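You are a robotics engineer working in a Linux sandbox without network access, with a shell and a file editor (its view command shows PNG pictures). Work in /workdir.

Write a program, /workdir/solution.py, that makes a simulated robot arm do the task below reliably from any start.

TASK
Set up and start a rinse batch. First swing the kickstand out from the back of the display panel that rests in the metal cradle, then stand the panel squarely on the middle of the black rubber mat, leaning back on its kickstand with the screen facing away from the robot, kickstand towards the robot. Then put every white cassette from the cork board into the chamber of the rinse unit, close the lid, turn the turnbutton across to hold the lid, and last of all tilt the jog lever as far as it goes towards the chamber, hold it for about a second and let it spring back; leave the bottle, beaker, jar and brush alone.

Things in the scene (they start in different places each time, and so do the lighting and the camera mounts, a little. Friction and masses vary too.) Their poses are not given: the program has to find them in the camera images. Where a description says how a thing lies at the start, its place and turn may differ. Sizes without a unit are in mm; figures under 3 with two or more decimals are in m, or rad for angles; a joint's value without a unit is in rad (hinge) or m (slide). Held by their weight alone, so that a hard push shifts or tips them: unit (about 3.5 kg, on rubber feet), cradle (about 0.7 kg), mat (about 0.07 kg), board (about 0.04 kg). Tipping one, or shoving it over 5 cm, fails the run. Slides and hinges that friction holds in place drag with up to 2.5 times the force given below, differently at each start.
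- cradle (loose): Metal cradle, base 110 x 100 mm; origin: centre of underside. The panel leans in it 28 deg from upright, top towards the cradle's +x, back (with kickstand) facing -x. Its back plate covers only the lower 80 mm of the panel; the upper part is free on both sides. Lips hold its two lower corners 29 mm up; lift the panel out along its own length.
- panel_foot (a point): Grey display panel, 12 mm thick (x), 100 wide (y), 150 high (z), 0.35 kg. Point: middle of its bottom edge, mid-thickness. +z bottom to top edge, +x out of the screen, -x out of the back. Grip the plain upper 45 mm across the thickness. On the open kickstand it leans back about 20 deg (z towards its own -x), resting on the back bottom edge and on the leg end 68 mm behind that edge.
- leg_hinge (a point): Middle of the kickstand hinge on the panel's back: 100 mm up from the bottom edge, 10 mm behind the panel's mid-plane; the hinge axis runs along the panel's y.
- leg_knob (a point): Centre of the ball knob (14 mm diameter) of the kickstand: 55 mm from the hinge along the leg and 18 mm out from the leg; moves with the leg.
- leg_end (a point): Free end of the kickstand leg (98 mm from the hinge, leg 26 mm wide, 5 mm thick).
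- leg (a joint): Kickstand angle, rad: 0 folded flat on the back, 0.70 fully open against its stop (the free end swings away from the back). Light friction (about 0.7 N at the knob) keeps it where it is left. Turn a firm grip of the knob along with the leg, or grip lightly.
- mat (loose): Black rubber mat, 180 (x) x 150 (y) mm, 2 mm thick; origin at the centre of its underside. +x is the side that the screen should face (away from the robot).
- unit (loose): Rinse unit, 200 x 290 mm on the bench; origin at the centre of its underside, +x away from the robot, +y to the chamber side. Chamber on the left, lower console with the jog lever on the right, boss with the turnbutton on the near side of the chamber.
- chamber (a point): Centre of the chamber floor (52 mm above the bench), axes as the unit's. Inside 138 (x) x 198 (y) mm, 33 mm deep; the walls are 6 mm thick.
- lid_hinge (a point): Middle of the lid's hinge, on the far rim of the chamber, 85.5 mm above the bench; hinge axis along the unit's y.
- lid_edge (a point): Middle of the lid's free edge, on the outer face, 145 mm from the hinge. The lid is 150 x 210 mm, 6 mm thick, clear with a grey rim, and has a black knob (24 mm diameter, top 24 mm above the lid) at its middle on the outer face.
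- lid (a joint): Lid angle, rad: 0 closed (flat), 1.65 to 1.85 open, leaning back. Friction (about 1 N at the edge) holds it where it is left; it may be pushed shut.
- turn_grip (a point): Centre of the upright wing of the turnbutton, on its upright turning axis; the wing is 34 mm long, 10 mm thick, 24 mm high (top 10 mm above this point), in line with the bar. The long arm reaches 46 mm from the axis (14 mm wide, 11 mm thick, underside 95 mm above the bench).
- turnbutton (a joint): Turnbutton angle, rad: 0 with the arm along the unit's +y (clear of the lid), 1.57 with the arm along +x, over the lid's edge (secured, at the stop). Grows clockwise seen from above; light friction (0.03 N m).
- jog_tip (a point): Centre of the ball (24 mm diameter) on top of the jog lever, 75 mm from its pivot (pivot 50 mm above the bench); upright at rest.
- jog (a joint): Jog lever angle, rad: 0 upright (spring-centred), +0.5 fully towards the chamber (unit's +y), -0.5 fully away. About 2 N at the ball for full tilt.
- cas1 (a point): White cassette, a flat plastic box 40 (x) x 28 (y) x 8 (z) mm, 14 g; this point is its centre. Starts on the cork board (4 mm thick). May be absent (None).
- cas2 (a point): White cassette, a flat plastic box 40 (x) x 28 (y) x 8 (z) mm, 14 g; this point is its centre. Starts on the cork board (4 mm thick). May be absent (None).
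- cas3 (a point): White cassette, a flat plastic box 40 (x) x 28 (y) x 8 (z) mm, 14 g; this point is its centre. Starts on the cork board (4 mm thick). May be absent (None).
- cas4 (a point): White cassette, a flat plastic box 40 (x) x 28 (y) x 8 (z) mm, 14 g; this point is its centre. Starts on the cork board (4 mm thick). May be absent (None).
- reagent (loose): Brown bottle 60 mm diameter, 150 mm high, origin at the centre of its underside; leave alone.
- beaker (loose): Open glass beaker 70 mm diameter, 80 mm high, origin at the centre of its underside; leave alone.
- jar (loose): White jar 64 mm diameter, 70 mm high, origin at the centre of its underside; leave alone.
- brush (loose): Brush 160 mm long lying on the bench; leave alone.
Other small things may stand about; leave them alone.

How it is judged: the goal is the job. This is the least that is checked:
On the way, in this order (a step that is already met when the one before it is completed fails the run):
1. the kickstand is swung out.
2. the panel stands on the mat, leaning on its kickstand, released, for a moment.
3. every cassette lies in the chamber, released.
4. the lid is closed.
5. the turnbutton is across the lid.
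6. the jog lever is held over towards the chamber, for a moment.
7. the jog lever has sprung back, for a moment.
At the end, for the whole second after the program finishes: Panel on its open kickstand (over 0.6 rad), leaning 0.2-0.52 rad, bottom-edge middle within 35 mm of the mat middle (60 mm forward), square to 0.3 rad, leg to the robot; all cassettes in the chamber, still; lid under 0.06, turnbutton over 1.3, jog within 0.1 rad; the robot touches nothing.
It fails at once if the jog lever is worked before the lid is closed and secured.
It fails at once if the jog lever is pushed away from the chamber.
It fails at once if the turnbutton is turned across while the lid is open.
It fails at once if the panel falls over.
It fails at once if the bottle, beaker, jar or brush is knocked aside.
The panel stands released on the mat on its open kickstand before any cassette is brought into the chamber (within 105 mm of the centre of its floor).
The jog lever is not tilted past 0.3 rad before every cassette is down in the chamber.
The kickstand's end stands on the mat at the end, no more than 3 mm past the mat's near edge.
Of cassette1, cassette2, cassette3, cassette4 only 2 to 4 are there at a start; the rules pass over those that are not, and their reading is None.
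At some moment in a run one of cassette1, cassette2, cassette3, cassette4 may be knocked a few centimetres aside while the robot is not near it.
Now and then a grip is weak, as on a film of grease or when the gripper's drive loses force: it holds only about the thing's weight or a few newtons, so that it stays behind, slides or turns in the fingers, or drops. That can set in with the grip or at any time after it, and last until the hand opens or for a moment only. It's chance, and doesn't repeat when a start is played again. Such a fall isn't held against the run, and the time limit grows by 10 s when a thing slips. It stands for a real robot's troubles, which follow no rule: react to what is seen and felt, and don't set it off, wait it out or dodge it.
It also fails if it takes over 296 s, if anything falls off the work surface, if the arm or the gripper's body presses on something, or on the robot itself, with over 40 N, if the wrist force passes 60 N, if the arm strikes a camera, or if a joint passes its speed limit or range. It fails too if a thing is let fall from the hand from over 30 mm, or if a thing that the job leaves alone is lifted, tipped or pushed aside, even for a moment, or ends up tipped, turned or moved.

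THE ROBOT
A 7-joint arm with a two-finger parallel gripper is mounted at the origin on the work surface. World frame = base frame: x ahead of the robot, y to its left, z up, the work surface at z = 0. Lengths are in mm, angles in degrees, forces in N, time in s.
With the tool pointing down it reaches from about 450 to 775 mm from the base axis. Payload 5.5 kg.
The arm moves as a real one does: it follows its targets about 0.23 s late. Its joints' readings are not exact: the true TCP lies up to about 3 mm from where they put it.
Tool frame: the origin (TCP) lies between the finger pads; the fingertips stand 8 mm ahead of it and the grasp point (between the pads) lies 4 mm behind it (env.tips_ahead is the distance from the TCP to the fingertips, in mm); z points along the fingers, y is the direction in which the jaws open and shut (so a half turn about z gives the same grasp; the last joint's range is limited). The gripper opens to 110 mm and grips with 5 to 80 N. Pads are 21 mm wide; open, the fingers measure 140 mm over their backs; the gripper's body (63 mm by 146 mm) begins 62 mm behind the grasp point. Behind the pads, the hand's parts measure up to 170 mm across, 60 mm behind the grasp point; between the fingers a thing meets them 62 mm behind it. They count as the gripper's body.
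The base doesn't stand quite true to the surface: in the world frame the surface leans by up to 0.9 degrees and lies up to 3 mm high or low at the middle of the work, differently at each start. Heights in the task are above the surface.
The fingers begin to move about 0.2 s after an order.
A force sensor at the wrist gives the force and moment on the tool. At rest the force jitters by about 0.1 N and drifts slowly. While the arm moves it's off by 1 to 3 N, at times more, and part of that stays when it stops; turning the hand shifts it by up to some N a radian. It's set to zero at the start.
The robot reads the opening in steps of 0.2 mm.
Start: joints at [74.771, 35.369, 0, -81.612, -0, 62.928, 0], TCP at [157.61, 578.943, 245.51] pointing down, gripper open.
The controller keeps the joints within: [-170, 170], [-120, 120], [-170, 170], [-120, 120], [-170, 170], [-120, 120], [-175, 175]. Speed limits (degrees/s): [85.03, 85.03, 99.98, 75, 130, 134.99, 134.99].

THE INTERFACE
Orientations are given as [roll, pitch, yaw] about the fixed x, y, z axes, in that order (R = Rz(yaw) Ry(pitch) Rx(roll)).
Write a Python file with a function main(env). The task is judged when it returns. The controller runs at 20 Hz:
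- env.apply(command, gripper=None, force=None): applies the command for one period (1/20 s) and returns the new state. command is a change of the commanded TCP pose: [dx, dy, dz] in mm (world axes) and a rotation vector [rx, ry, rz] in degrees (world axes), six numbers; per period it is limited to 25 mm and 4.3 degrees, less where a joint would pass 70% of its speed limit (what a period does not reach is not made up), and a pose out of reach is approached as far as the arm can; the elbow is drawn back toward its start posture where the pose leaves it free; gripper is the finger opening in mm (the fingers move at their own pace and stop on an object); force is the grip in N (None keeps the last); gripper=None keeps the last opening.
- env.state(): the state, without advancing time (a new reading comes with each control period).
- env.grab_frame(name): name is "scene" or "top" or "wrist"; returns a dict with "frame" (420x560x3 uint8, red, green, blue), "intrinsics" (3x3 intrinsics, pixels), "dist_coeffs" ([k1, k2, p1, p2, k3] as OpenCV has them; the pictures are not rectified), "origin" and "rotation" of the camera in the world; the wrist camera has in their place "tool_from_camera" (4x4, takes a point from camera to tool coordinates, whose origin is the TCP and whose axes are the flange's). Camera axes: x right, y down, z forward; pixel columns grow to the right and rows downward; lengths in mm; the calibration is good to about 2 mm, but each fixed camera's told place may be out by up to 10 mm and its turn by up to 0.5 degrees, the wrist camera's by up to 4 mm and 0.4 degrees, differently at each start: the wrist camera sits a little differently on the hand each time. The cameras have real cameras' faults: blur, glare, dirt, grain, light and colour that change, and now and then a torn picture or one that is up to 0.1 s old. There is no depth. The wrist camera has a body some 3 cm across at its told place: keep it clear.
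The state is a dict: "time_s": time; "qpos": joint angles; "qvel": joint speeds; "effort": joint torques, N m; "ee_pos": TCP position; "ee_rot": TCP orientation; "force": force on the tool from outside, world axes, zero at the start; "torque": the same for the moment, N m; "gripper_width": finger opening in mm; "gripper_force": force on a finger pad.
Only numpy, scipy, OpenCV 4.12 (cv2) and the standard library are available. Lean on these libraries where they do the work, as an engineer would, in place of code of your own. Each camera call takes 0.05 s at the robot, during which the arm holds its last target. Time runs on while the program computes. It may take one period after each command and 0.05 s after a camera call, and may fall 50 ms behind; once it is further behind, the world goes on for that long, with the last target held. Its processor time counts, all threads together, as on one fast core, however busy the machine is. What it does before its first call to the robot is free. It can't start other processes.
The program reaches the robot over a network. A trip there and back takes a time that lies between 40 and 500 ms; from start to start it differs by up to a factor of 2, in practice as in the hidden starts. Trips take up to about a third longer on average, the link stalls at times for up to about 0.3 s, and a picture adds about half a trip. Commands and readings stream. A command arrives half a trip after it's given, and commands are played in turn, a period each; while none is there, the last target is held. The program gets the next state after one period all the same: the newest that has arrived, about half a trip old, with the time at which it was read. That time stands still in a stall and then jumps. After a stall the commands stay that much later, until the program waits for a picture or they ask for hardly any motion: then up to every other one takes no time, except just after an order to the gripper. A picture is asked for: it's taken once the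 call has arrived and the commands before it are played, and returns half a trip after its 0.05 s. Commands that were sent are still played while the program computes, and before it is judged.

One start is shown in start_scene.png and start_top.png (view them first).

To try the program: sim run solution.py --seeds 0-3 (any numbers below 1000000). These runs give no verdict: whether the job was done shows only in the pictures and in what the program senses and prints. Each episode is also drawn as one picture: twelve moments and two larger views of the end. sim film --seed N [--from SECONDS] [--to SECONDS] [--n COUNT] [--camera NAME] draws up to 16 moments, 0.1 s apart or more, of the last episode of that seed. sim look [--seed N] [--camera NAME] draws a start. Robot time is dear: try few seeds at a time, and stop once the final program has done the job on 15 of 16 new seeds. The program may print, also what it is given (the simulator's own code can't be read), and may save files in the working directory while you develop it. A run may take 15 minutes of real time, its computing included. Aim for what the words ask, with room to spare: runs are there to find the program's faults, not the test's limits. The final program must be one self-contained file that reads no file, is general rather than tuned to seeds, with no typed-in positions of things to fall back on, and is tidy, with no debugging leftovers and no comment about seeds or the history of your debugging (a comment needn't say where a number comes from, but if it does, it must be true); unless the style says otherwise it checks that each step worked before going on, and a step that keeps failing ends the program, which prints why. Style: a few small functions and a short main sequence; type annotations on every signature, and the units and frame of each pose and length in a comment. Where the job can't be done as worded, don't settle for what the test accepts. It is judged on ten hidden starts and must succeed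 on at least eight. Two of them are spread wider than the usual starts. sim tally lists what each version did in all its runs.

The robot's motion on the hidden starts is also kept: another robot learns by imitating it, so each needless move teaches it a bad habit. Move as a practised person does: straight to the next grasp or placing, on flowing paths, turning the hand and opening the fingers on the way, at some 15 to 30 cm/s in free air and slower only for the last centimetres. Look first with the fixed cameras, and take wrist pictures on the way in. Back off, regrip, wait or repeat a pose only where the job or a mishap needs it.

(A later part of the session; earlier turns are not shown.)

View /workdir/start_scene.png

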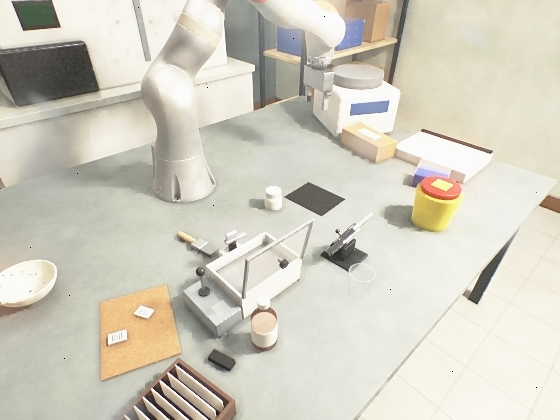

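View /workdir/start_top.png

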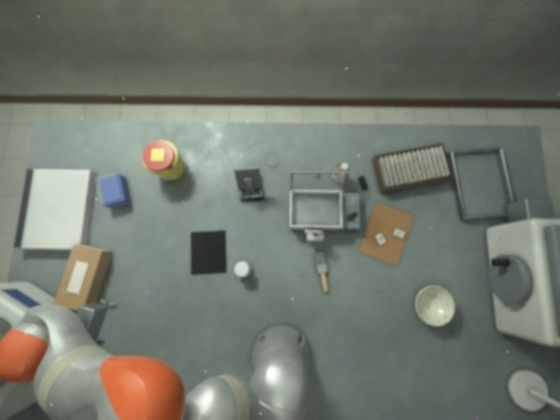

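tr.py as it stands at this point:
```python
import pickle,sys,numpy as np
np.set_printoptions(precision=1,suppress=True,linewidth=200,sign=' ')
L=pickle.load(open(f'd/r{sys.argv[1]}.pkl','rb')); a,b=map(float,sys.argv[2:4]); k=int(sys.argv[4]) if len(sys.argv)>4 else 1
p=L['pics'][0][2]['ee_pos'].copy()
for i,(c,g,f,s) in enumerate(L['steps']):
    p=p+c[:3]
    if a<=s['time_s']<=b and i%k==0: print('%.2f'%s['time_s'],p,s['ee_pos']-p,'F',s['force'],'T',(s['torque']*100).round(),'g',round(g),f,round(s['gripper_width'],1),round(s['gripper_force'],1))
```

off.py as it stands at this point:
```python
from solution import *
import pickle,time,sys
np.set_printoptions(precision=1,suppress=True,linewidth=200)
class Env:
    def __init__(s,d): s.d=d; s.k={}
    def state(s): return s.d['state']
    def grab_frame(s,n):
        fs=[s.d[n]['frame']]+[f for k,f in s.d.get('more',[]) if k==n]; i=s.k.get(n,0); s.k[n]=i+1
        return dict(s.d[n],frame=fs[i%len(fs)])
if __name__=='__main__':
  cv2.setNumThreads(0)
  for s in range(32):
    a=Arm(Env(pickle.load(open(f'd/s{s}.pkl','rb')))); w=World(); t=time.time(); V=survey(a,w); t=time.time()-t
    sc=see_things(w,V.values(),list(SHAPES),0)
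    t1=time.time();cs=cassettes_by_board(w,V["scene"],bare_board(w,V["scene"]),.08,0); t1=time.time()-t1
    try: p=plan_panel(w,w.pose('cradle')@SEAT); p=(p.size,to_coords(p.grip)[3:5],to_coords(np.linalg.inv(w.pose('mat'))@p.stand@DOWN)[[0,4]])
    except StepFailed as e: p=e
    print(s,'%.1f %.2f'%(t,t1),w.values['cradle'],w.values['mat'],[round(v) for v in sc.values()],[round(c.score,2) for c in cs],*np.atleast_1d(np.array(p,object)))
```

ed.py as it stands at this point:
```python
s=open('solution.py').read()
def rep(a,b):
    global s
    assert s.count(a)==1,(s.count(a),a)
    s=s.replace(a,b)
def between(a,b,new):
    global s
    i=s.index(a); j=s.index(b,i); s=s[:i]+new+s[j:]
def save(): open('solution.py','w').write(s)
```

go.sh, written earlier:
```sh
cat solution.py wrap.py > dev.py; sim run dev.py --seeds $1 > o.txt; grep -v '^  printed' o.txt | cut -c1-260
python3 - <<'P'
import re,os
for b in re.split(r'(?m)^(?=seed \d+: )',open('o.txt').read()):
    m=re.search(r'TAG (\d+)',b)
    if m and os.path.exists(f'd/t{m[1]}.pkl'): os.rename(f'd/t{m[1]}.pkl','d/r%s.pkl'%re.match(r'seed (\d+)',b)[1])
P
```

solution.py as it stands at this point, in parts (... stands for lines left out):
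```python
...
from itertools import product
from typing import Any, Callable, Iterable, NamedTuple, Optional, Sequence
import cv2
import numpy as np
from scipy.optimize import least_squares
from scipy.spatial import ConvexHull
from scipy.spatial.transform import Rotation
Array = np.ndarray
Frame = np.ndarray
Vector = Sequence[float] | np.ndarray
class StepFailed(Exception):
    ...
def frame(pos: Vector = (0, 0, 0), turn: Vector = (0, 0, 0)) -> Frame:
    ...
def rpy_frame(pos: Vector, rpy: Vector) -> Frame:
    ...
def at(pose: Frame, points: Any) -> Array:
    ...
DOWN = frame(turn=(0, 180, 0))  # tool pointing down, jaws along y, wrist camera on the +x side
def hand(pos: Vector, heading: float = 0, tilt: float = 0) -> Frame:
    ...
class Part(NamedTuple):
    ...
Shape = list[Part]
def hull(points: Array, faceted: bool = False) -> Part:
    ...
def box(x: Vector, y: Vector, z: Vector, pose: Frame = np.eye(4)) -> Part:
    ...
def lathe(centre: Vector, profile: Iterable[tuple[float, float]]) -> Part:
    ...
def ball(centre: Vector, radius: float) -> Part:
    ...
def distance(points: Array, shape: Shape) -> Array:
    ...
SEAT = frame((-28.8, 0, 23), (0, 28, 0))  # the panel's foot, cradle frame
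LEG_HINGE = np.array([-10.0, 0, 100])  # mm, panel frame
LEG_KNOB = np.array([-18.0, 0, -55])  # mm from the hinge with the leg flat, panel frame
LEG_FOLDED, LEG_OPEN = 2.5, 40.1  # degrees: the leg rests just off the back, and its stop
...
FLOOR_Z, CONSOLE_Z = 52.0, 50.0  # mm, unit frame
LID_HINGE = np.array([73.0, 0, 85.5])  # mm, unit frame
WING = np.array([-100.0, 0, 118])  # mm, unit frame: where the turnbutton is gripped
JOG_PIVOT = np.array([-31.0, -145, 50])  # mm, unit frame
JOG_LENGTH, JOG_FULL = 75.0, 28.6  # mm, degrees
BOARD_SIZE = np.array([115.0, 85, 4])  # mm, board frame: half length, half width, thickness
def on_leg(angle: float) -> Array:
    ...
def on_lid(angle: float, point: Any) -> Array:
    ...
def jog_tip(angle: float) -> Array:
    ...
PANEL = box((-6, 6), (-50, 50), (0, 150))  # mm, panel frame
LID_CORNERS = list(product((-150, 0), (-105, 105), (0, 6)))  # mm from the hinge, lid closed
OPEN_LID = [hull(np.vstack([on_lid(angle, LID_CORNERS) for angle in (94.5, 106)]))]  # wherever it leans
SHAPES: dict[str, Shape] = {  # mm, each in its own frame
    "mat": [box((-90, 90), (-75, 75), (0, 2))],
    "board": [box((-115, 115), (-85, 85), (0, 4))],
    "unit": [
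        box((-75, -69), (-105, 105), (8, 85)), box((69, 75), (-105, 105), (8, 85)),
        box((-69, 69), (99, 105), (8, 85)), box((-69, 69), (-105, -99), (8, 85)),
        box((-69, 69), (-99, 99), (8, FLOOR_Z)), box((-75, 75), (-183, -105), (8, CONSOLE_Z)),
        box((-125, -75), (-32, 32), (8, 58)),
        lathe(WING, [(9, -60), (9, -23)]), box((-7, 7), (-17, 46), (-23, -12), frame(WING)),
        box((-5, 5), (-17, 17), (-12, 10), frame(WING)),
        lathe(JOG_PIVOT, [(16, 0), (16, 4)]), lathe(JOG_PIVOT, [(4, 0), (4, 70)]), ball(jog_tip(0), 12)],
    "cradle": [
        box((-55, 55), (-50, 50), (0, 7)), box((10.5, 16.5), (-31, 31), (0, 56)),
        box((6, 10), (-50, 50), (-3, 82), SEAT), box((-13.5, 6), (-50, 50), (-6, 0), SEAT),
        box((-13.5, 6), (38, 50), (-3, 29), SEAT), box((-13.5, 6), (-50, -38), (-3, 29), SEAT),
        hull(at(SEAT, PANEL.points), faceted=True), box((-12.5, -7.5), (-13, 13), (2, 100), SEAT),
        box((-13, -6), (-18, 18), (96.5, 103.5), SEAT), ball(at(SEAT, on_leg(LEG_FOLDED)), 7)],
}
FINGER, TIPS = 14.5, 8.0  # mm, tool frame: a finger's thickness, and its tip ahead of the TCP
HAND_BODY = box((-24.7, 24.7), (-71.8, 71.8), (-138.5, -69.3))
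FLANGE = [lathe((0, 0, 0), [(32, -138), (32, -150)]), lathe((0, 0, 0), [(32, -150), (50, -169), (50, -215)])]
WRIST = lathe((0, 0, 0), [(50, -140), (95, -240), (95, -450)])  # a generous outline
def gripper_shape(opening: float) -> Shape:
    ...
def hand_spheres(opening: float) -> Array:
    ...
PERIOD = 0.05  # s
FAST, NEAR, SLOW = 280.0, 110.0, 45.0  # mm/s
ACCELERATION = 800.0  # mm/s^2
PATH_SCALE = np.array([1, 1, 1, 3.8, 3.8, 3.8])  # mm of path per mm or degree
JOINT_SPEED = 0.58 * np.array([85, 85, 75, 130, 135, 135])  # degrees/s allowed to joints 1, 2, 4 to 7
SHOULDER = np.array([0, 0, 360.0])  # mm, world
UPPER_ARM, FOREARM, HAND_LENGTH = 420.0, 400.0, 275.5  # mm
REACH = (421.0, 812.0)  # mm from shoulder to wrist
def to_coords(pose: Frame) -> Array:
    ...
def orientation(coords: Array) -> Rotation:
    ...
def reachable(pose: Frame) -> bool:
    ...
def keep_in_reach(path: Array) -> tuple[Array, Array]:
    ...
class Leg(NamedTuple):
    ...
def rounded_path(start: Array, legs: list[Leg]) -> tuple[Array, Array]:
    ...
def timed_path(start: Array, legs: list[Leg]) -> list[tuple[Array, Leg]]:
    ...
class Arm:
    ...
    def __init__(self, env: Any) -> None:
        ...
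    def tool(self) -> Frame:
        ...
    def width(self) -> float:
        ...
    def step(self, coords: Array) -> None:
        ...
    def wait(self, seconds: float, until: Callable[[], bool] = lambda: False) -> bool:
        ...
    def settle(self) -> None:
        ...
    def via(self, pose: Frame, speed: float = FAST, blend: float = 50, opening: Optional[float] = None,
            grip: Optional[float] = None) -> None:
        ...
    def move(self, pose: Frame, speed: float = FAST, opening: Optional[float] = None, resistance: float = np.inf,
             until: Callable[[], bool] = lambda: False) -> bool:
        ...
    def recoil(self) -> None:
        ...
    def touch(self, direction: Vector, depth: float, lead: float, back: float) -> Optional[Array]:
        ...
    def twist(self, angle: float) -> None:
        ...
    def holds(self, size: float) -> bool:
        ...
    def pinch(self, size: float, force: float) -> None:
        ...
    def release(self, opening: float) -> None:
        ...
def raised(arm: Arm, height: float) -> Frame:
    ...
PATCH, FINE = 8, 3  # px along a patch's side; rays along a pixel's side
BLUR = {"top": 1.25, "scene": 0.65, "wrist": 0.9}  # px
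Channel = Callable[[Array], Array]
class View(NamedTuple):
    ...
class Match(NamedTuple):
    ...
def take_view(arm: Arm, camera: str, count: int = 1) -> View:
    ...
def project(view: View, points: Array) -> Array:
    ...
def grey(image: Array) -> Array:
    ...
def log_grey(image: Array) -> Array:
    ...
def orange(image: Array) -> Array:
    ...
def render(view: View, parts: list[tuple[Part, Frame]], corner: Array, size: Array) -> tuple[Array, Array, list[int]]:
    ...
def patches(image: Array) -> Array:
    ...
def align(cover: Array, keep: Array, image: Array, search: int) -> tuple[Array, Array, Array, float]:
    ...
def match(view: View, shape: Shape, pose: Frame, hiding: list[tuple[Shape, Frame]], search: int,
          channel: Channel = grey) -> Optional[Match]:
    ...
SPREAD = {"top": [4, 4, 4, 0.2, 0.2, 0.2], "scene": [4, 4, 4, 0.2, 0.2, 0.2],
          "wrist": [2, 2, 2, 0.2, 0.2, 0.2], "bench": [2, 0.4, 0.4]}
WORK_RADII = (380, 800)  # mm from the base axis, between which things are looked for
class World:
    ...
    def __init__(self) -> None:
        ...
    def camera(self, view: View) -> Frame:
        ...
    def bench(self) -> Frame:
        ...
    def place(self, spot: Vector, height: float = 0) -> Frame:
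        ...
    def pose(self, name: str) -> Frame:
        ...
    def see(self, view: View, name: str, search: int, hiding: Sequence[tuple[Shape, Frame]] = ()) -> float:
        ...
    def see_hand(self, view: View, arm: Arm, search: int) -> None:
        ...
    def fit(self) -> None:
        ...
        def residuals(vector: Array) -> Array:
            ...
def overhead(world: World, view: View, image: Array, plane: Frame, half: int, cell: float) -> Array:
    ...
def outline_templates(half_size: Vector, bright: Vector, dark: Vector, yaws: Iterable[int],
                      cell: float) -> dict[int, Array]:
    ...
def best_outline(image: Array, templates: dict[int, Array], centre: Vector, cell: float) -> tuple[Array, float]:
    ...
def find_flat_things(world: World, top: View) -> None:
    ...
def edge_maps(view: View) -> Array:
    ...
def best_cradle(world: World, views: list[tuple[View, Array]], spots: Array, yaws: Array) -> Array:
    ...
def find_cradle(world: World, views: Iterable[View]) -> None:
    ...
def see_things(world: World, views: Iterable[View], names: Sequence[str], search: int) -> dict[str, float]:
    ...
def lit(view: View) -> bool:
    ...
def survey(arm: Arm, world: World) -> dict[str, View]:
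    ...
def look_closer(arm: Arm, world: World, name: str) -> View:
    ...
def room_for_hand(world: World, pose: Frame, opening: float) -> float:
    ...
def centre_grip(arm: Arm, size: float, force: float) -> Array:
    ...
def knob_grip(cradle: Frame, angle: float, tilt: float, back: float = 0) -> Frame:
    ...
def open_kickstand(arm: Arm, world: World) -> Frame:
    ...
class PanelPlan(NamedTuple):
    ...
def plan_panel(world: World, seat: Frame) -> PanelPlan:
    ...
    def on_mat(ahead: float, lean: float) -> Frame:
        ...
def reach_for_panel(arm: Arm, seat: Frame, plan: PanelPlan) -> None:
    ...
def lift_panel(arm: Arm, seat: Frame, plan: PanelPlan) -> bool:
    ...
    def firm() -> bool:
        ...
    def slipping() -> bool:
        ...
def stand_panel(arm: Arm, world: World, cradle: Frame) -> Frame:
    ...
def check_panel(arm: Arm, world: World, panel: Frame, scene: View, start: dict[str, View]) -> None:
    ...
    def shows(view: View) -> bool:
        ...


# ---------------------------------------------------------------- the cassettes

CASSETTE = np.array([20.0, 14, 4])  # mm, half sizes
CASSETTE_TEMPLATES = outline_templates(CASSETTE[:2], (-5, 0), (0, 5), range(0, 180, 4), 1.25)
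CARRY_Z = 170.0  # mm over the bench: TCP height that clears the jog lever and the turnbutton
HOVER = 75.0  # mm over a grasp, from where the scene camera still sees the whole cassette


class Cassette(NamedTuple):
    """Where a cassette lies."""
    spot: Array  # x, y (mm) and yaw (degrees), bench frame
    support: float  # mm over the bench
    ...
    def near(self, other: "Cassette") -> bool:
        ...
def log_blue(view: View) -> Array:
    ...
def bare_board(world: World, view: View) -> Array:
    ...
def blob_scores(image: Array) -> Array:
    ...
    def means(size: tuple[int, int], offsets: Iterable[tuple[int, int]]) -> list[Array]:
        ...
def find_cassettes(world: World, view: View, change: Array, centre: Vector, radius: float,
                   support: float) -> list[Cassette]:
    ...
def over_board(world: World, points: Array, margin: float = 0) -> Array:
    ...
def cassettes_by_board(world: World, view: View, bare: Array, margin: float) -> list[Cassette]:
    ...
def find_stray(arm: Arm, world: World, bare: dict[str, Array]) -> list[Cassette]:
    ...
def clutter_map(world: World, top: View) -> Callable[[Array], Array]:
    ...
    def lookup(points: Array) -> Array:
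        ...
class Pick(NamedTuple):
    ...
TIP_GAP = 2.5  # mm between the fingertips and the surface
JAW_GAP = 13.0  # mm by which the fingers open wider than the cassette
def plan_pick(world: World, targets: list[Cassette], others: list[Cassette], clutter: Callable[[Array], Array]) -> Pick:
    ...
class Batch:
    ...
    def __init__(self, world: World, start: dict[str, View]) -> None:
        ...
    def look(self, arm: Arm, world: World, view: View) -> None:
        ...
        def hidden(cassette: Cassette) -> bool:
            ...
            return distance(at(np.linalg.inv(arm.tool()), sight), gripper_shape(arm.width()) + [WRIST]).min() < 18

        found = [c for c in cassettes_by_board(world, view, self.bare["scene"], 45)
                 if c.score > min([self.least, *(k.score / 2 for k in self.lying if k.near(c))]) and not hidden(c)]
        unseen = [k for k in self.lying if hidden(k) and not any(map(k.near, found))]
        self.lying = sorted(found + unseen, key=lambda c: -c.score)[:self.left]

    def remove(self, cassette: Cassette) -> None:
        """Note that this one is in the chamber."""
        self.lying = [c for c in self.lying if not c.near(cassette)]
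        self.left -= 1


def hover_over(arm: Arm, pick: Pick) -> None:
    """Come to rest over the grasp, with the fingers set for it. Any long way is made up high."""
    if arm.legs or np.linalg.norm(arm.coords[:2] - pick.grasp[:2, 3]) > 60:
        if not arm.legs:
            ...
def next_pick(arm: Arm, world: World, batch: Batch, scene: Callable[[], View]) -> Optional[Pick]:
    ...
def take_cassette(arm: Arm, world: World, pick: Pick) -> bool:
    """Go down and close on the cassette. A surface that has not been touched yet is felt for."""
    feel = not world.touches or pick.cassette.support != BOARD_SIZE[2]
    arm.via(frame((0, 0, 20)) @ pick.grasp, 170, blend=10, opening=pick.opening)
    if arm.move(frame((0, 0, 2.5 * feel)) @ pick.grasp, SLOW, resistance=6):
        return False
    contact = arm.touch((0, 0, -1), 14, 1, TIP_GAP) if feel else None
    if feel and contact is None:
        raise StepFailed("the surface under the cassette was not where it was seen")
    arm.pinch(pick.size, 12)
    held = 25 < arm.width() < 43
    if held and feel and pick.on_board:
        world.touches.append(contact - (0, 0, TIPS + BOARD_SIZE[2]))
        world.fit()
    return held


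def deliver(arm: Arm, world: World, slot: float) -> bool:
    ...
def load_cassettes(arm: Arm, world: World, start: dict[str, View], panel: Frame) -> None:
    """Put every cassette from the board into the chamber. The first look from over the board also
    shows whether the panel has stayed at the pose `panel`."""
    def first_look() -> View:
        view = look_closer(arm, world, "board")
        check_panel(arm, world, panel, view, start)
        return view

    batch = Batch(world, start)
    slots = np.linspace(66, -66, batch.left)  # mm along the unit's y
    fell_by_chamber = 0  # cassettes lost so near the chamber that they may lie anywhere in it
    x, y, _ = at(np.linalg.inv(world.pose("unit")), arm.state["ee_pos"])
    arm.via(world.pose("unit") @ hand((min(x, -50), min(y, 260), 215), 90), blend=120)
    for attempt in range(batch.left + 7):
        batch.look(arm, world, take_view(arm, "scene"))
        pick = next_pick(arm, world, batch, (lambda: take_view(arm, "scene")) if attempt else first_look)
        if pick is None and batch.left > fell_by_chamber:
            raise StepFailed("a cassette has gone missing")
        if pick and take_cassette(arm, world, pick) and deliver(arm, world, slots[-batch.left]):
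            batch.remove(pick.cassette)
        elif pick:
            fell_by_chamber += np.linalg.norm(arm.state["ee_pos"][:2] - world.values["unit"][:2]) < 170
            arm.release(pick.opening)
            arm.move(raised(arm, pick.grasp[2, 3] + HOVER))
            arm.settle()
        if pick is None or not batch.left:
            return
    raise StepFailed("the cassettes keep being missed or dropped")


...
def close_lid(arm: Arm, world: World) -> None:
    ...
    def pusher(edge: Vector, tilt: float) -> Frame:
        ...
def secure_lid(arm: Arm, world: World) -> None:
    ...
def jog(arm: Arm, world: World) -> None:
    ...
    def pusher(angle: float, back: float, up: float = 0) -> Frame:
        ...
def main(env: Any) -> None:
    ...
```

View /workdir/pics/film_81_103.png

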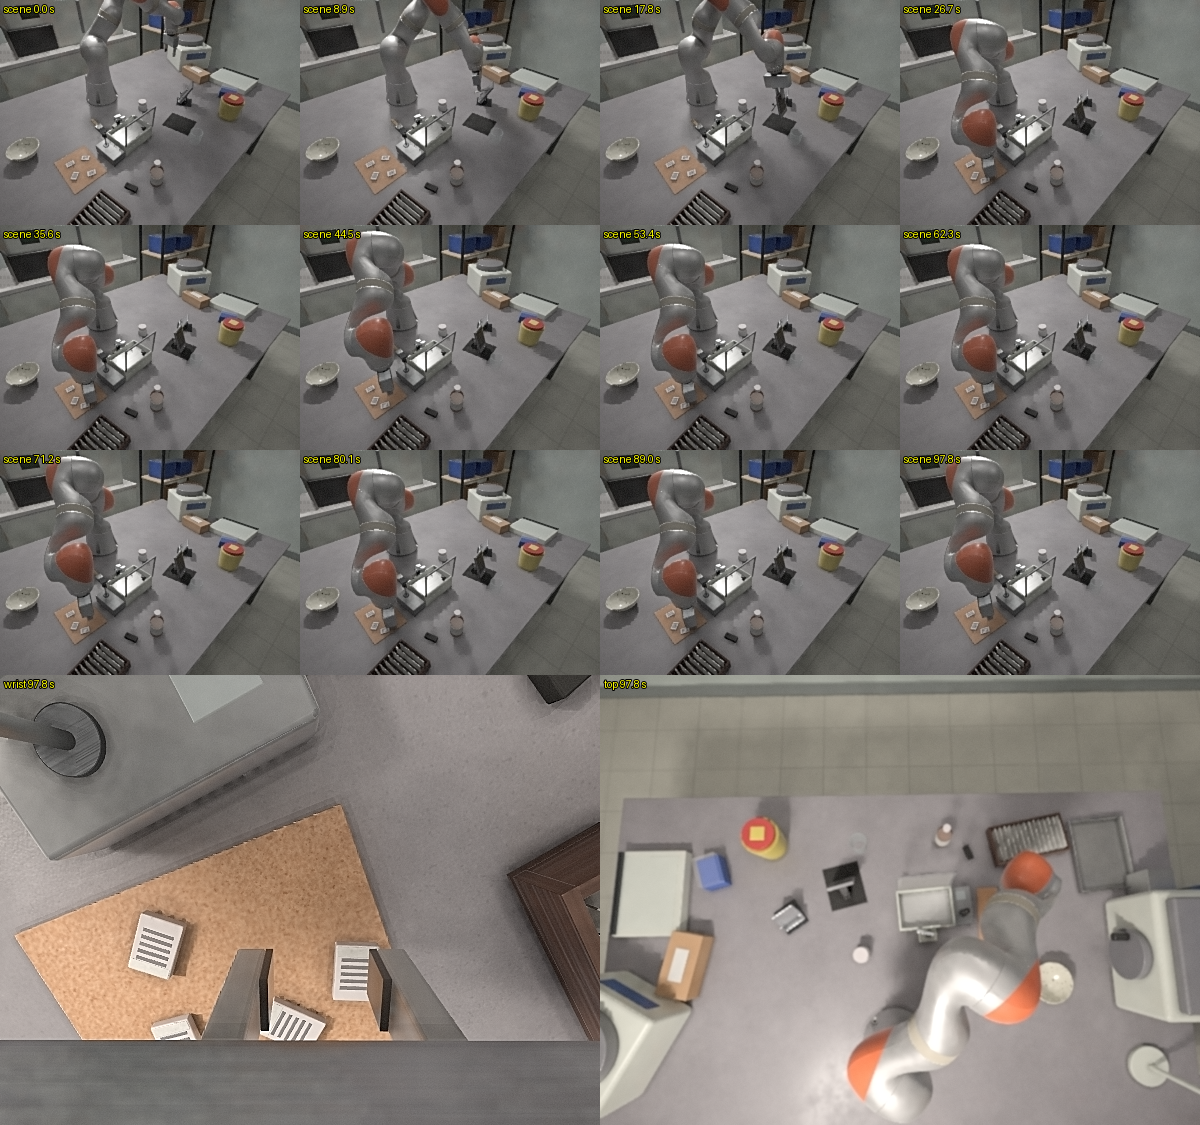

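```bash
cd /workdir && cat > cut.py <<'E'

_tk=take_cassette; _c=[0]
def take_cassette(*a):
    r=_tk(*a); _c[0]+=1
    if _c[0]>=2: raise StepFailed('cut')
    return r
E
sed 's/cat solution.py wrap.py/cat solution.py wrap.py cut.py/' go.sh > goc.sh; bash goc.sh 103; python3 tr.py 103 25 34 2 | cut -c1-130
```

```text
seed 103: ran (42.13 s, 1.53 s of it while the program computed)
  peaks (forces smoothed over 0.04 s; joint_speed as a share of its limit): {'wrist_N': 17.77, 'joint_speed': 0.58}
    survey 0.0-0.0 {'bench': [0.4, -0.0, -0.3], 'mat': [605.4, 198.9, 14.3], 'unit': [502.2, -108.2, 3.8], 'cradle': [477.9, 410.5, 34.3]}
    look_closer 3.7-4.3 {'bench': [-1.2, -0.1, -0.1], 'mat': [608.4, 200.7, 14.5], 'unit': [505.7, -108.9, 4.0], 'cradle': [480.2, 413.1, 34.6]}
    centre_grip 6.0-7.0 (array([0., 0., 0.]), 13.216000000000001)
    open_kickstand 0.0-9.6 
    plan_panel 9.6-9.6 (12, array([502.3, 428.7, 129.5, -16. ,  23. , 124.6]), array([592.8, 196.8, 118.4,   4.4, -17.5, 104.6]))
    centre_grip 12.4-13.6 (array([0., 0., 0.]), 12.319999999999999)
    lift_panel 9.6-15.1 False
    centre_grip 15.1-16.3 (array([0., 0., 0.]), 12.095999999999998)
    lift_panel 15.1-20.5 True
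    stand_panel 9.6-22.7 
    look_closer 27.0-27.5 {'bench': [-2.1, -0.1, -0.0], 'mat': [608.2, 198.9, 14.3], 'unit': [502.9, -110.9, 3.8], 'cradle': [480.2, 413.0, 34.5]}
      touch 29.2-32.4 7.5
    take_cassette 27.5-32.9 (True, array([ 429.4, -455.5,   88. ]), 0.45, np.float64(28.0), 28.2, np.float64(-2.5))
    deliver 32.9-36.2 True
    take_cassette 38.8-40.7 (True, array([ 447. , -381.5,   48. ]), 0.37, np.float64(28.0), 27.8, np.float64(0.0))
    Stopped: cut.
    TAG 351923 wrist 107.0
    peaks {'open_kickstand': 5, 'lift_panel': 5, 'stand_panel': 17} cas [14, 3, 9]
seed 103 drawn, picture: /workdir/pics/film_82_103.png
1 run
25.03 [436.3 -46.6 199.3] [  3.2  79.6   5.6] F [-1.6 -0.1 -0.2] T [ 2. -0. -0.] g 41 8 41.0 0.0
25.13 [436.1 -74.5 197.3] [  2.6  80.    5.7] F [ 0.1  0.1 -0.3] T [ 2. -0. -1.] g 41 8 41.0 0.0
25.23 [ 436.  -102.4  195.3] [  2.3  82.6   6. ] F [-1.1 -0.3  0.6] T [ 1. -0. -0.] g 41 8 41.0 0.0
25.33 [ 435.8 -130.3  193.2] [  2.2  80.5   5.9] F [ 0.5  0.8  1.3] T [ 1. -2. -1.] g 41 8 41.0 0.0
25.43 [ 435.7 -158.2  191.2] [  2.2  82.9   6. ] F [-0.1 -0.2  1.4] T [ 1. -1. -0.] g 41 8 41.0 0.0
25.53 [ 435.5 -186.2  189.2] [  2.1  80.7   5.9] F [ 1.5  0.2  1.5] T [ 2. -1. -0.] g 41 8 41.0 0.0
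25.63 [ 435.4 -214.1  187.2] [  2.2  80.8   5.9] F [ 0.6 -0.1  0.8] T [ 1. -2. -1.] g 41 8 41.0 0.0
25.73 [ 435.2 -242.   185.1] [  2.2  83.1   6.1] F [-0.7  0.1 -0.1] T [ 2. -2. -0.] g 41 8 41.0 0.0
25.83 [ 435.1 -269.9  183.1] [  2.2  80.9   6. ] F [ 0.8  0.4  0.5] T [ 1. -2. -1.] g 41 8 41.0 0.0
25.93 [ 435.  -297.8  181.1] [  2.2  80.8   6. ] F [ 0.7  0.8 -0.4] T [ 1. -2. -1.] g 41 8 41.0 0.0
26.03 [ 434.8 -325.7  179.1] [  2.   83.1   6.2] F [-0.7  0.5 -0.1] T [-1. -0. -2.] g 41 8 41.0 0.0
26.13 [ 434.7 -353.6  177. ] [  1.9  87.5   6.5] F [-1.   2.   0.1] T [ 4. -1. -1.] g 41 8 41.0 0.0
26.23 [ 434.5 -381.5  175. ] [  1.9  90.1   6.7] F [ 0.4  1.3  0.3] T [ 4. -2. -0.] g 41 8 41.0 0.0
26.33 [ 434.4 -409.4  173. ] [  2.   91.3   6.9] F [ 1.5  0.5  0.1] T [ 2. -1. -1.] g 41 8 41.0 0.0
26.43 [ 434.2 -432.5  166.6] [  2.1  87.1  11.3] F [ 0.6  1.   0.5] T [ 1. -2. -0.] g 41 8 41.0 0.0
26.53 [ 434.2 -446.1  151.8] [  2.1  73.   24.1] F [-0.4  0.9 -0.6] T [-1. -1. -0.] g 41 8 41.0 0.0
26.63 [ 434.2 -450.6  129.3] [  1.9  51.   43.3] F [-0.2  1.7  1. ] T [-6. -2. -1.] g 41 8 41.0 0.0
26.73 [ 434.2 -450.6  108.2] [  1.5  29.2  56.8] F [-0.3  0.2  1.7] T [-10.  -1.  -0.] g 41 8 41.0 0.0
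26.82 [ 434.2 -450.6   94.7] [  1.   15.2  58.1] F [-0.1 -1.5  1.8] T [-11.  -2.  -0.] g 41 8 41.0 0.0
26.93 [ 434.2 -450.6   89.5] [  0.6   6.3  43.9] F [ 0.7 -0.3 -0.2] T [-5. -1. -1.] g 41 8 41.0 0.0
27.03 [ 434.2 -450.6   88.8] [  0.3   2.7  27.2] F [ 0.6  0.2 -1.4] T [-2. -2. -1.] g 41 8 41.0 0.0
27.13 [ 434.2 -450.6   88.8] [  0.2   1.1  14.3] F [ 0.6  0.3 -0.9] T [-0. -1. -1.] g 41 8 41.0 0.0
27.23 [ 434.2 -450.6   88.8] [-0.   0.5  6.6] F [ 0.  -0.5 -1. ] T [ 1. -2. -1.] g 41 8 41.0 0.0
27.33 [ 434.2 -450.6   88.8] [-0.   0.2  3. ] F [ 0.5 -0.1 -0.7] T [-0. -3.  1.] g 41 8 41.0 0.0
27.43 [ 434.2 -450.6   88.8] [-0.   0.1  1.3] F [ 0.1  0.1 -0.5] T [ 1. -2. -0.] g 41 8 41.0 0.0
27.53 [ 434.2 -450.6   88.8] [ 0.   0.   0.6] F [-0.   0.2 -0.3] T [ 1. -2. -1.] g 41 8 41.0 0.0
28.33 [ 433.8 -450.9   84.9] [ 0.3  0.3  4. ] F [ 0.1  0.1 -0.2] T [ 1. -2. -1.] g 41 8 41.0 0.0
28.43 [ 432.8 -452.    72.9] [  1.4   1.3  15.4] F [ 0.2  0.4 -0.1] T [ 1. -2. -0.] g 41 8 41.0 0.0
28.53 [ 431.4 -453.4   56.2] [  2.7   2.5  29.6] F [ 0.7  0.1  1.3] T [ 1. -2. -0.] g 41 8 41.0 0.0
28.63 [ 430.  -454.8   40.8] [  3.4   3.1  37.9] F [ 0.9  0.3  0.8] T [ 1. -2. -1.] g 41 8 41.0 0.0
28.73 [ 429.5 -455.3   32.5] [  3.    2.7  35.5] F [ 0.1  1.2  0.3] T [ 1. -2. -0.] g 41 8 41.0 0.0
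28.83 [ 429.4 -455.5   28. ] [  1.9   1.6  25.7] F [ 0.3  0.8 -0.1] T [ 0. -1. -0.] g 41 8 41.0 0.0
28.93 [ 429.3 -455.5   23.5] [  1.    0.9  19.2] F [ 0.1 -0.8 -0.7] T [ 0. -2. -0.] g 41 8 41.0 0.0
29.02 [ 429.3 -455.5   19. ] [  0.5   0.5  16.4] F [ 0.4  0.2 -0.9] T [ 0. -2. -1.] g 41 8 41.0 0.0
29.12 [ 429.3 -455.5   15.7] [  0.2   0.2  13.5] F [ 0.4 -0.2 -0.9] T [-0. -1. -0.] g 41 8 41.0 0.0
29.23 [ 429.3 -455.5   15.2] [ 0.2  0.1  8.4] F [-0.2 -0.2 -0.1] T [ 0. -1. -1.] g 41 8 41.0 0.0
29.33 [ 429.3 -455.5   15.2] [ 0.   0.   4.4] F [-0.2  0.1 -0.7] T [ 0. -1. -0.] g 41 8 41.0 0.0
29.43 [ 429.3 -455.5   15.2] [ 0.   0.   2.1] F [-0.1  0.1 -0.5] T [ 0. -1. -1.] g 41 8 41.0 0.0
29.53 [ 429.3 -455.5   15.2] [ 0.   0.   0.9] F [ 0.   0.1 -0.1] T [ 1. -1. -1.] g 41 8 41.0 0.0
29.63 [ 429.3 -455.5   14.8] [-0.  -0.   0.8] F [-0.1  0.2 -0.3] T [ 1. -2. -1.] g 41 8 41.0 0.0
29.73 [ 429.3 -455.5   14.4] [ 0.   0.   0.9] F [ 0.   0.3 -0.1] T [ 1. -1. -1.] g 41 8 41.0 0.0
29.83 [ 429.3 -455.5   14.2] [ 0.  -0.   0.9] F [-0.2  0.2  0. ] T [ 1. -1. -1.] g 41 8 41.0 0.0
29.93 [ 429.3 -455.5   13.9] [-0.  -0.   0.9] F [-0.1  0.2 -0.1] T [ 0. -1. -1.] g 41 8 41.0 0.0
30.03 [ 429.3 -455.5   13.6] [-0.  -0.   0.8] F [-0.1  0.1 -0.2] T [ 1. -2. -1.] g 41 8 41.0 0.0
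30.13 [ 429.3 -455.5   13.3] [ 0.  -0.   0.9] F [-0.2  0.3 -0.3] T [ 1. -1. -1.] g 41 8 41.0 0.0
30.23 [ 429.3 -455.5   13. ] [ 0.  -0.   0.9] F [-0.2  0.2 -0.2] T [ 1. -2. -1.] g 41 8 41.0 0.0
30.33 [ 429.3 -455.5   12.7] [ 0.  -0.   0.9] F [-0.2  0.2 -0.2] T [ 1. -2. -1.] g 41 8 41.0 0.0
30.43 [ 429.3 -455.5   12.4] [-0.  -0.   0.9] F [-0.3  0.2 -0.3] T [ 1. -2. -1.] g 41 8 41.0 0.0
30.53 [ 429.3 -455.5   12.1] [ 0.  -0.   0.9] F [-0.   0.1 -0.2] T [ 1. -2. -0.] g 41 8 41.0 0.0
30.63 [ 429.3 -455.5   11.8] [ 0.  -0.1  0.9] F [ 0.   0.2 -0.3] T [ 1. -2. -0.] g 41 8 41.0 0.0
30.73 [ 429.3 -455.5   11.5] [-0.  -0.   0.9] F [ 0.1  0.2 -0.2] T [ 1. -2. -1.] g 41 8 41.0 0.0
30.83 [ 429.3 -455.5   11.2] [ 0.  -0.   0.9] F [ 0.   0.2 -0.2] T [ 1. -2. -1.] g 41 8 41.0 0.0
30.93 [ 429.3 -455.5   10.9] [-0.   0.   0.8] F [ 0.1  0.2 -0.3] T [ 1. -2. -1.] g 41 8 41.0 0.0
31.03 [ 429.3 -455.5   10.6] [-0.  -0.   0.8] F [-0.1  0.1 -0.2] T [ 1. -2. -1.] g 41 8 41.0 0.0
31.12 [ 429.3 -455.5   10.3] [ 0.  -0.   0.9] F [ 0.   0.4 -0.1] T [ 1. -2. -0.] g 41 8 41.0 0.0
31.23 [ 429.3 -455.5   10.1] [ 0.  -0.   0.8] F [ 0.2  0.3 -0.1] T [ 1. -3. -0.] g 41 8 41.0 0.0
31.33 [ 429.3 -455.5    9.7] [-0.  -0.   0.8] F [ 0.2  0.4 -0.2] T [ 1. -2. -1.] g 41 8 41.0 0.0
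31.43 [ 429.3 -455.5    9.4] [ 0.  -0.   0.9] F [ 0.1  0.3 -0. ] T [ 1. -2. -1.] g 41 8 41.0 0.0
31.53 [ 429.3 -455.5    9.1] [ 0.  -0.   0.8] F [-0.   0.4 -0.1] T [ 1. -2. -0.] g 41 8 41.0 0.0
31.62 [ 429.3 -455.5    8.8] [-0.  -0.   0.9] F [ 0.   0.2 -0.1] T [ 1. -2. -0.] g 41 8 41.0 0.0
31.73 [ 429.3 -455.5    8.5] [ 0.  -0.   0.9] F [ 0.1  0.3 -0. ] T [ 2. -1. -1.] g 41 8 41.0 0.0
31.83 [ 429.3 -455.5    8.2] [ 0.  -0.   0.9] F [ 0.   0.1 -0.2] T [ 1. -2. -0.] g 41 8 41.0 0.0
31.93 [ 429.3 -455.5    7.9] [ 0.   0.   0.9] F [ 0.   0.4 -0.1] T [ 1. -1. -1.] g 41 8 41.0 0.0
32.03 [ 429.3 -455.5    7.6] [ 0.  -0.   0.9] F [ 0.2  0.4 -0.1] T [ 2. -1. -1.] g 41 8 41.0 0.0
32.13 [ 429.3 -455.5    7.3] [-0.   0.   0.8] F [ 0.1  0.1 -0. ] T [ 1. -3. -0.] g 41 8 41.0 0.0
32.23 [ 429.3 -455.5    7. ] [-0.   0.   0.8] F [-0.   0.2 -0.1] T [ 1. -1. -0.] g 41 8 41.0 0.0
32.33 [ 429.3 -455.5    6.8] [ 0.  -0.   0.9] F [-1.1  1.4  4.9] T [ 23.   5.   2.] g 41 8 41.0 2.5
32.43 [ 429.4 -455.5   10.1] [ 0.1 -0.1 -2.6] F [-3.1  3.3 12.8] T [ 64.  27.   8.] g 37 12 41.0 6.5
32.53 [ 429.4 -455.5   10.1] [ 0.  -0.  -2.3] F [-0.1  0.5 -0.5] T [ 1. -2. -1.] g 29 12 41.0 0.0
32.63 [ 429.4 -455.5   10.1] [-0.  -0.  -1.4] F [-0.1  0.2 -0.3] T [ 0. -2. -0.] g 21 12 41.0 0.0
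32.73 [ 429.4 -455.5   10.1] [ 0.  -0.  -0.6] F [ 0.1  0.  -0.1] T [ 0. -2. -0.] g 0 12 35.8 0.0
32.83 [ 429.4 -455.5   10.1] [-0.  -0.  -0.3] F [ 0.1  0.4 -0.4] T [ 1. -3. -1.] g 0 12 28.2 12.2
32.92 [ 429.4 -455.5   10.1] [-0.  -0.  -0.1] F [ 0.2  0.2 -0.6] T [ 1. -2. -0.] g 0 12 28.2 11.7
33.03 [ 429.4 -455.5   14.2] [-0.  -0.  -4.2] F [ 0.1  0.2 -0.6] T [ 1. -2. -0.] g 0 12 28.2 11.7
33.12 [ 429.4 -455.5   26.2] [ -0.   -0.  -15.8] F [-0.1  0.  -0.9] T [ 1. -3. -0.] g 0 12 28.2 11.7
33.23 [ 429.4 -455.5   46.2] [ -0.1   0.1 -33.1] F [-0.4  0.8 -1.6] T [ 2. -2. -1.] g 0 12 28.2 11.7
33.33 [ 429.4 -455.5   73.1] [ -0.1   0.1 -52.6] F [-0.5  0.8 -2. ] T [ 1. -1. -1.] g 0 12 28.2 11.7
33.43 [ 429.4 -455.5  101.1] [ -0.   -0.  -66.6] F [-0.6  0.2 -2. ] T [ 1. -2. -1.] g 0 12 28.2 11.7
33.53 [ 429.6 -453.5  128.8] [  0.1  -2.3 -73.9] F [-0.3  1.  -1.6] T [ 1. -2. -1.] g 0 12 28.2 11.7
33.63 [ 430.6 -443.5  151.2] [ -0.7 -12.4 -71.9] F [-1.  -0.   0.1] T [ 0. -3. -0.] g 0 12 28.2 11.7
33.73 [ 432.7 -424.3  164.9] [ -2.5 -30.1 -59.8] F [-0.8 -1.3 -0.2] T [-6. -1. -1.] g 0 12 28.2 11.7
33.83 [ 435.5 -397.5  169.4] [ -4.7 -51.  -40.4] F [-1.3 -0.5  0.4] T [-10.  -1.  -1.] g 0 12 28.2 11.7
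33.92 [ 438.5 -369.7  169.3] [ -6.4 -67.2 -22.9] F [ 0.4 -2.5  1.5] T [-11.  -1.  -0.] g 0 12 28.2 11.7
```

```bash
cd /workdir && cat > hv.py <<'E'
from off import *
rng=np.random.default_rng(0); res={h:[] for h in (75,90,100,110)}
for i,v in enumerate(pickle.load(open('d/worlds.pkl','rb'))[:32]):
    w=World(); w.values=v; eye=pickle.load(open(f'd/s{i}.pkl','rb'))['scene']['origin']
    for k in range(30):
        p=at(w.pose('board'),(rng.uniform(-110,110),rng.uniform(-80,80),0)); hd=rng.uniform(0,180)
        for h in res:
            T=hand(p+(0,0,14.5+h),hd); res[h].append(distance(at(np.linalg.inv(T),np.linspace(p,eye,150)),gripper_shape(41)+[WRIST]).min())
for h,r in res.items(): print(h,np.percentile(r,[0,1,10,50]))
E
python3 hv.py
```

```text
75 [10.7 13.6 17.4 25.6]
90 [15.5 19.1 23.4 32.5]
100 [20.4 22.8 27.4 36.5]
110 [24.1 26.1 31.2 40.6]
```

```bash
cd /workdir && python3 tr.py 103 13.3 15.2 | cut -c1-130; echo; python3 tr.py 47 14.4 16.1 | cut -c1-130;  cat > e8.py <<'E'
from ed import *
rep('HOVER = 75.0','HOVER = 100.0')
rep('''    def remove(self, cassette: Cassette) -> None:
        """Note that this one is in the chamber."""
        self.lying = [c for c in self.lying if not c.near(cassette)]
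        self.left -= 1
''','''    def note(self, cassette: Cassette, loaded: bool) -> None:
        """Note an attempt on a cassette. Loaded or not, its old place is no longer to be trusted."""
        self.lying = [c for c in self.lying if not c.near(cassette)]
        self.left -= loaded
''')
between('''        if pick is None and batch.left''','''    raise StepFailed("the cassettes keep''','''        if pick is None:
            if batch.left > fell_by_chamber:
                raise StepFailed("a cassette has gone missing")
            return
        loaded = take_cassette(arm, world, pick) and deliver(arm, world, slots[-batch.left])
        batch.note(pick.cassette, loaded)
        if not batch.left:
            return
        if not loaded:
            fell_by_chamber += np.linalg.norm(arm.state["ee_pos"][:2] - world.values["unit"][:2]) < 170
            arm.release(pick.opening)
            arm.move(raised(arm, pick.grasp[2, 3] + HOVER))
            arm.settle()
''')
rep("held = 25 < arm.width() < 43","held = bool(25 < arm.width() < 43)")
save()
E
python3 e8.py
```

```text
13.31 [ 502.3  428.8  129.4] [ 0.  -0.   0.1] F [-0.1  0.3 -0.2] T [ 42. -58.  -1.] g 0 8 26.7 0.0
13.36 [ 502.3  428.8  129.4] [ 0. -0.  0.] F [ 0.1  0.4 -0.1] T [ 42. -58.  -1.] g 0 8 22.6 0.0
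13.40 [ 502.3  428.8  129.4] [ 0.   0.   0.1] F [-0.1  0.4 -0.3] T [ 42. -58.  -1.] g 0 8 19.0 0.0
13.46 [ 502.3  428.8  129.4] [-0.2 -0.1  0.2] F [-3.7 -1.9 15.7] T [-97. 134.  -2.] g 0 8 14.8 5.8
13.51 [ 502.3  428.8  129.4] [-0.3 -0.2  0.8] F [-2.3 -0.8 15.4] T [-81. 112.  -1.] g 0 8 12.3 8.1
13.55 [ 502.3  428.8  129.4] [-0.2 -0.2  0.8] F [-4.3 -2.6 16.1] T [-108.  150.   -1.] g 0 8 12.3 8.1
13.61 [ 502.3  428.8  129.4] [-0.2 -0.2  0.8] F [-4.2 -2.5 16. ] T [-106.  148.   -1.] g 0 40 12.3 8.1
13.66 [ 502.3  428.8  129.4] [-0.2 -0.1  0.8] F [-4.2 -2.4 15.9] T [-106.  149.   -2.] g 0 40 12.3 8.1
13.71 [ 502.3  428.8  129.4] [-0.1 -0.1  0.5] F [-1.3 -1.1  1.4] T [ 4. -6. -1.] g 0 40 12.1 7.9
13.75 [ 502.3  428.8  129.4] [-0.1 -0.   0.2] F [-1.4 -0.9  1.5] T [ 5. -5. -1.] g 0 40 12.1 7.9
13.81 [ 502.3  428.8  129.4] [-0.1 -0.1  0.1] F [-2.  -1.1  1.9] T [-1.  4. -2.] g 0 40 12.1 7.9
13.86 [ 502.3  428.8  129.4] [-0.1 -0.1  0.1] F [-2.1 -1.   2. ] T [-1.  3. -1.] g 0 40 12.1 7.9
13.91 [ 502.3  428.8  129.4] [-0.1 -0.1  0.1] F [-2.1 -1.   1.9] T [-0.  4. -3.] g 0 40 12.1 7.9
13.95 [ 502.3  428.8  129.4] [-0.1 -0.1  0.1] F [-2.1 -1.1  1.9] T [-0.  4. -2.] g 0 40 12.1 7.9
14.01 [ 502.3  428.8  129.4] [-0.1 -0.1  0.1] F [-2.1 -1.   2. ] T [-0.  4. -2.] g 0 40 12.1 7.9
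14.05 [ 502.3  428.8  129.4] [-0.1 -0.1  0.1] F [-2.1 -0.9  2. ] T [ 0.  4. -2.] g 0 40 12.1 7.9
14.10 [ 502.3  428.8  129.4] [-0.1 -0.1  0.1] F [-2.1 -0.9  2.1] T [ 1.  4. -2.] g 0 40 12.1 7.9
14.16 [ 502.3  428.8  129.4] [-0.1 -0.1  0.1] F [-2.  -0.9  2.1] T [ 1.  4. -2.] g 0 40 12.1 7.9
14.21 [ 502.3  428.8  129.4] [-0.1 -0.1  0.1] F [-2.1 -0.9  2. ] T [ 1.  4. -2.] g 0 40 12.1 7.9
14.26 [ 502.3  428.8  129.4] [-0.1 -0.1  0.1] F [-2.2 -0.9  1.9] T [ 1.  4. -3.] g 0 40 12.1 7.9
14.30 [ 502.3  428.8  129.4] [-0.1 -0.1  0.1] F [-2.1 -1.   1.8] T [ 2.  5. -3.] g 0 40 12.1 7.9
14.32 [ 502.3  428.8  129.4] [-0.1 -0.1  0.1] F [-2.1 -0.8  2. ] T [ 2.  4. -2.] g 0 40 12.1 7.9
14.40 [ 502.3  428.8  129.4] [-0.1 -0.1  0.1] F [-2.  -0.8  1.9] T [ 2.  4. -3.] g 0 40 12.1 7.9
14.46 [ 502.3  428.8  129.4] [-0.2 -0.1  0.1] F [-2.1 -0.8  1.8] T [ 3.  4. -4.] g 0 40 12.1 7.9
14.51 [ 502.3  428.8  129.4] [-0.1 -0.1  0.1] F [-2.1 -0.9  1.8] T [ 3.  4. -3.] g 0 40 12.1 7.9
14.56 [ 502.3  428.8  129.4] [-0.1 -0.1  0.1] F [-2.1 -0.7  1.8] T [ 3.  4. -4.] g 0 40 12.1 7.9
14.60 [ 502.3  428.8  129.4] [-0.1 -0.1  0.1] F [-2.1 -0.8  1.9] T [ 3.  4. -3.] g 56 40 12.1 7.9
14.66 [ 502.3  428.8  129.4] [-0.1 -0.1  0.1] F [-2.2 -0.8  1.9] T [ 3.  4. -3.] g 56 40 12.1 7.9
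14.71 [ 502.3  428.8  129.4] [-0.1 -0.1  0.1] F [-2.1 -0.8  1.8] T [ 3.  4. -3.] g 56 40 12.1 7.9
14.76 [ 502.3  428.8  129.4] [-0.1 -0.1  0.1] F [-2.1 -0.8  1.8] T [ 4.  4. -4.] g 56 40 12.1 7.9
14.81 [ 502.3  428.8  129.4] [-0.1 -0.1  0.1] F [-2.1 -0.7  1.8] T [ 4.  5. -3.] g 56 40 12.1 7.9
14.85 [ 502.3  428.8  129.4] [-0.1 -0.1  0.1] F [-2.1 -0.7  1.8] T [ 4.  4. -3.] g 56 40 12.1 7.9
14.91 [ 502.3  428.8  129.4] [-0.1 -0.1  0.1] F [-2.2 -0.8  1.8] T [ 5.  4. -4.] g 56 40 12.1 7.9
14.96 [ 502.3  428.8  129.4] [-0.2 -0.   0.1] F [-2.2 -0.7  1.8] T [ 5.  4. -4.] g 56 40 12.1 7.9
15.01 [ 502.3  428.8  129.4] [-0.1 -0.1  0.1] F [-2.1 -0.7  1.8] T [ 5.  4. -4.] g 56 40 12.1 7.9
15.06 [ 502.3  428.8  129.4] [-0. -0.  0.] F [ 0.2  0.4 -0.3] T [ 42. -59.  -1.] g 56 40 18.8 0.0
15.10 [ 502.3  428.8  129.4] [ 0. -0.  0.] F [ 0.   0.3 -0.2] T [ 41. -58.  -1.] g 56 40 32.0 0.0
15.15 [ 502.3  428.8  129.4] [-0. -0. -0.] F [-0.1  0.2 -0. ] T [ 41. -58.  -1.] g 52 8 47.0 0.0

14.49 [ 592.   319.3  128. ] [-0.2  0.   0.4] F [-2.6 -0.5  8.1] T [-19.  70.  10.] g 0 8 12.3 8.1
14.54 [ 592.   319.3  128. ] [-0.2 -0.   0.4] F [-2.5 -0.5  8.1] T [-18.  71.   9.] g 0 8 12.3 8.1
14.59 [ 592.   319.3  128. ] [-0.2  0.   0.4] F [-1.2  0.3  1.8] T [-15. -12.  -3.] g 0 8 12.3 8.0
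14.64 [ 592.   319.3  128. ] [-0.1 -0.   0.1] F [-1.9 -0.3  1.9] T [-19.   0.   4.] g 0 40 12.1 8.0
14.69 [ 592.   319.3  128. ] [-0.2 -0.   0.1] F [-2.  -0.2  1.9] T [-20.   0.   4.] g 0 40 12.1 8.0
14.73 [ 592.   319.3  128. ] [-0.2 -0.   0.1] F [-2.  -0.3  1.9] T [-19.   1.   3.] g 0 40 12.1 8.0
14.79 [ 592.   319.3  128. ] [-0.2  0.   0.1] F [-2.9 -0.3  3.6] T [-20.  46.   6.] g 0 40 12.1 17.5
14.83 [ 592.   319.3  128. ] [-0.2 -0.   0.1] F [-1.5  0.1  1.8] T [-14. -12.   4.] g 0 40 11.9 17.6
14.89 [ 592.   319.3  128. ] [-0.2 -0.   0.1] F [-2.  -0.1  2.4] T [-16.   4.   6.] g 0 40 11.9 17.6
14.94 [ 592.   319.3  128. ] [-0.2  0.   0.1] F [-2.1 -0.1  2.4] T [-15.   4.   6.] g 0 40 11.9 17.6
14.99 [ 592.   319.3  128. ] [-0.2  0.   0.1] F [-2.   0.1  2.4] T [-14.   4.   6.] g 0 40 11.9 17.6
15.04 [ 592.   319.3  128. ] [-0.2  0.   0.1] F [-2.1 -0.1  2.3] T [-14.   4.   5.] g 0 40 11.9 17.6
15.08 [ 592.   319.3  128. ] [-0.1 -0.   0.1] F [-2.1 -0.1  2.5] T [-14.   4.   5.] g 0 40 11.9 17.6
15.13 [ 592.   319.3  128. ] [-0.2 -0.   0.1] F [-2.2  0.   2.4] T [-14.   4.   5.] g 0 40 11.9 17.6
15.19 [ 592.   319.3  128. ] [-0.2 -0.   0.1] F [-2.2  0.2  2.4] T [-14.   4.   6.] g 0 40 11.9 17.6
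15.24 [ 592.   319.3  128. ] [-0.2 -0.   0.1] F [-2.2 -0.   2.4] T [-14.   4.   5.] g 0 40 11.9 17.6
15.29 [ 592.   319.3  128. ] [-0.2 -0.   0.1] F [-2.1  0.1  2.4] T [-13.   4.   6.] g 0 40 11.9 17.6
15.34 [ 592.   319.3  128. ] [-0.2  0.   0.1] F [-2.   0.1  2.3] T [-13.   4.   5.] g 0 40 11.9 17.6
15.39 [ 592.   319.3  128. ] [-0.2 -0.   0.1] F [-2.2  0.   2.3] T [-13.   3.   5.] g 0 40 11.9 17.6
15.44 [ 592.   319.3  128. ] [-0.2  0.   0.1] F [-2.2  0.   2.3] T [-13.   4.   5.] g 0 40 11.9 17.6
15.49 [ 592.   319.3  128. ] [-0.2  0.   0.1] F [-2.2  0.1  2.3] T [-13.   4.   5.] g 0 40 11.9 17.6
15.54 [ 592.   319.3  128. ] [-0.2  0.   0.1] F [-2.2  0.1  2.3] T [-13.   4.   5.] g 0 40 11.9 17.6
15.58 [ 592.   319.3  128. ] [-0.2  0.   0.1] F [-2.2  0.1  2.3] T [-12.   4.   5.] g 0 40 11.9 17.6
15.63 [ 592.   319.3  128. ] [-0.2  0.   0.1] F [-2.1  0.1  2.3] T [-12.   3.   6.] g 56 40 11.9 17.6
15.69 [ 592.   319.3  128. ] [-0.2  0.   0.1] F [-2.2  0.2  2.3] T [-12.   4.   5.] g 56 40 11.9 17.6
15.74 [ 592.   319.3  128. ] [-0.2  0.   0.1] F [-2.1  0.1  2.2] T [-11.   3.   5.] g 56 40 11.9 17.6
15.78 [ 592.   319.3  128. ] [-0.2 -0.   0.1] F [-2.1  0.2  2.3] T [-11.   3.   4.] g 56 40 11.9 17.6
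15.84 [ 592.   319.3  128. ] [-0.2  0.   0.1] F [-2.2  0.2  2.3] T [-11.   3.   5.] g 56 40 11.9 17.6
15.89 [ 592.   319.3  128. ] [-0.2  0.   0.1] F [-2.2  0.2  2.3] T [-11.   3.   5.] g 56 40 11.9 17.6
15.94 [ 592.   319.3  128. ] [-0.2  0.   0.1] F [-2.3  0.2  2.1] T [-12.   3.   5.] g 56 40 11.9 17.6
15.98 [ 592.   319.3  128. ] [-0.2 -0.   0.1] F [ 1.5  0.6 -0.7] T [-13. -85.  -1.] g 56 40 12.5 0.0
16.04 [ 592.   319.3  128. ] [-0.  0.  0.] F [ 0.5  0.  -0.2] T [-15. -76.   1.] g 56 40 26.2 0.0
16.09 [ 592.   319.3  128. ] [-0. -0. -0.] F [ 0.5 -0.  -0.1] T [-14. -77.   1.] g 56 40 43.2 0.0
```

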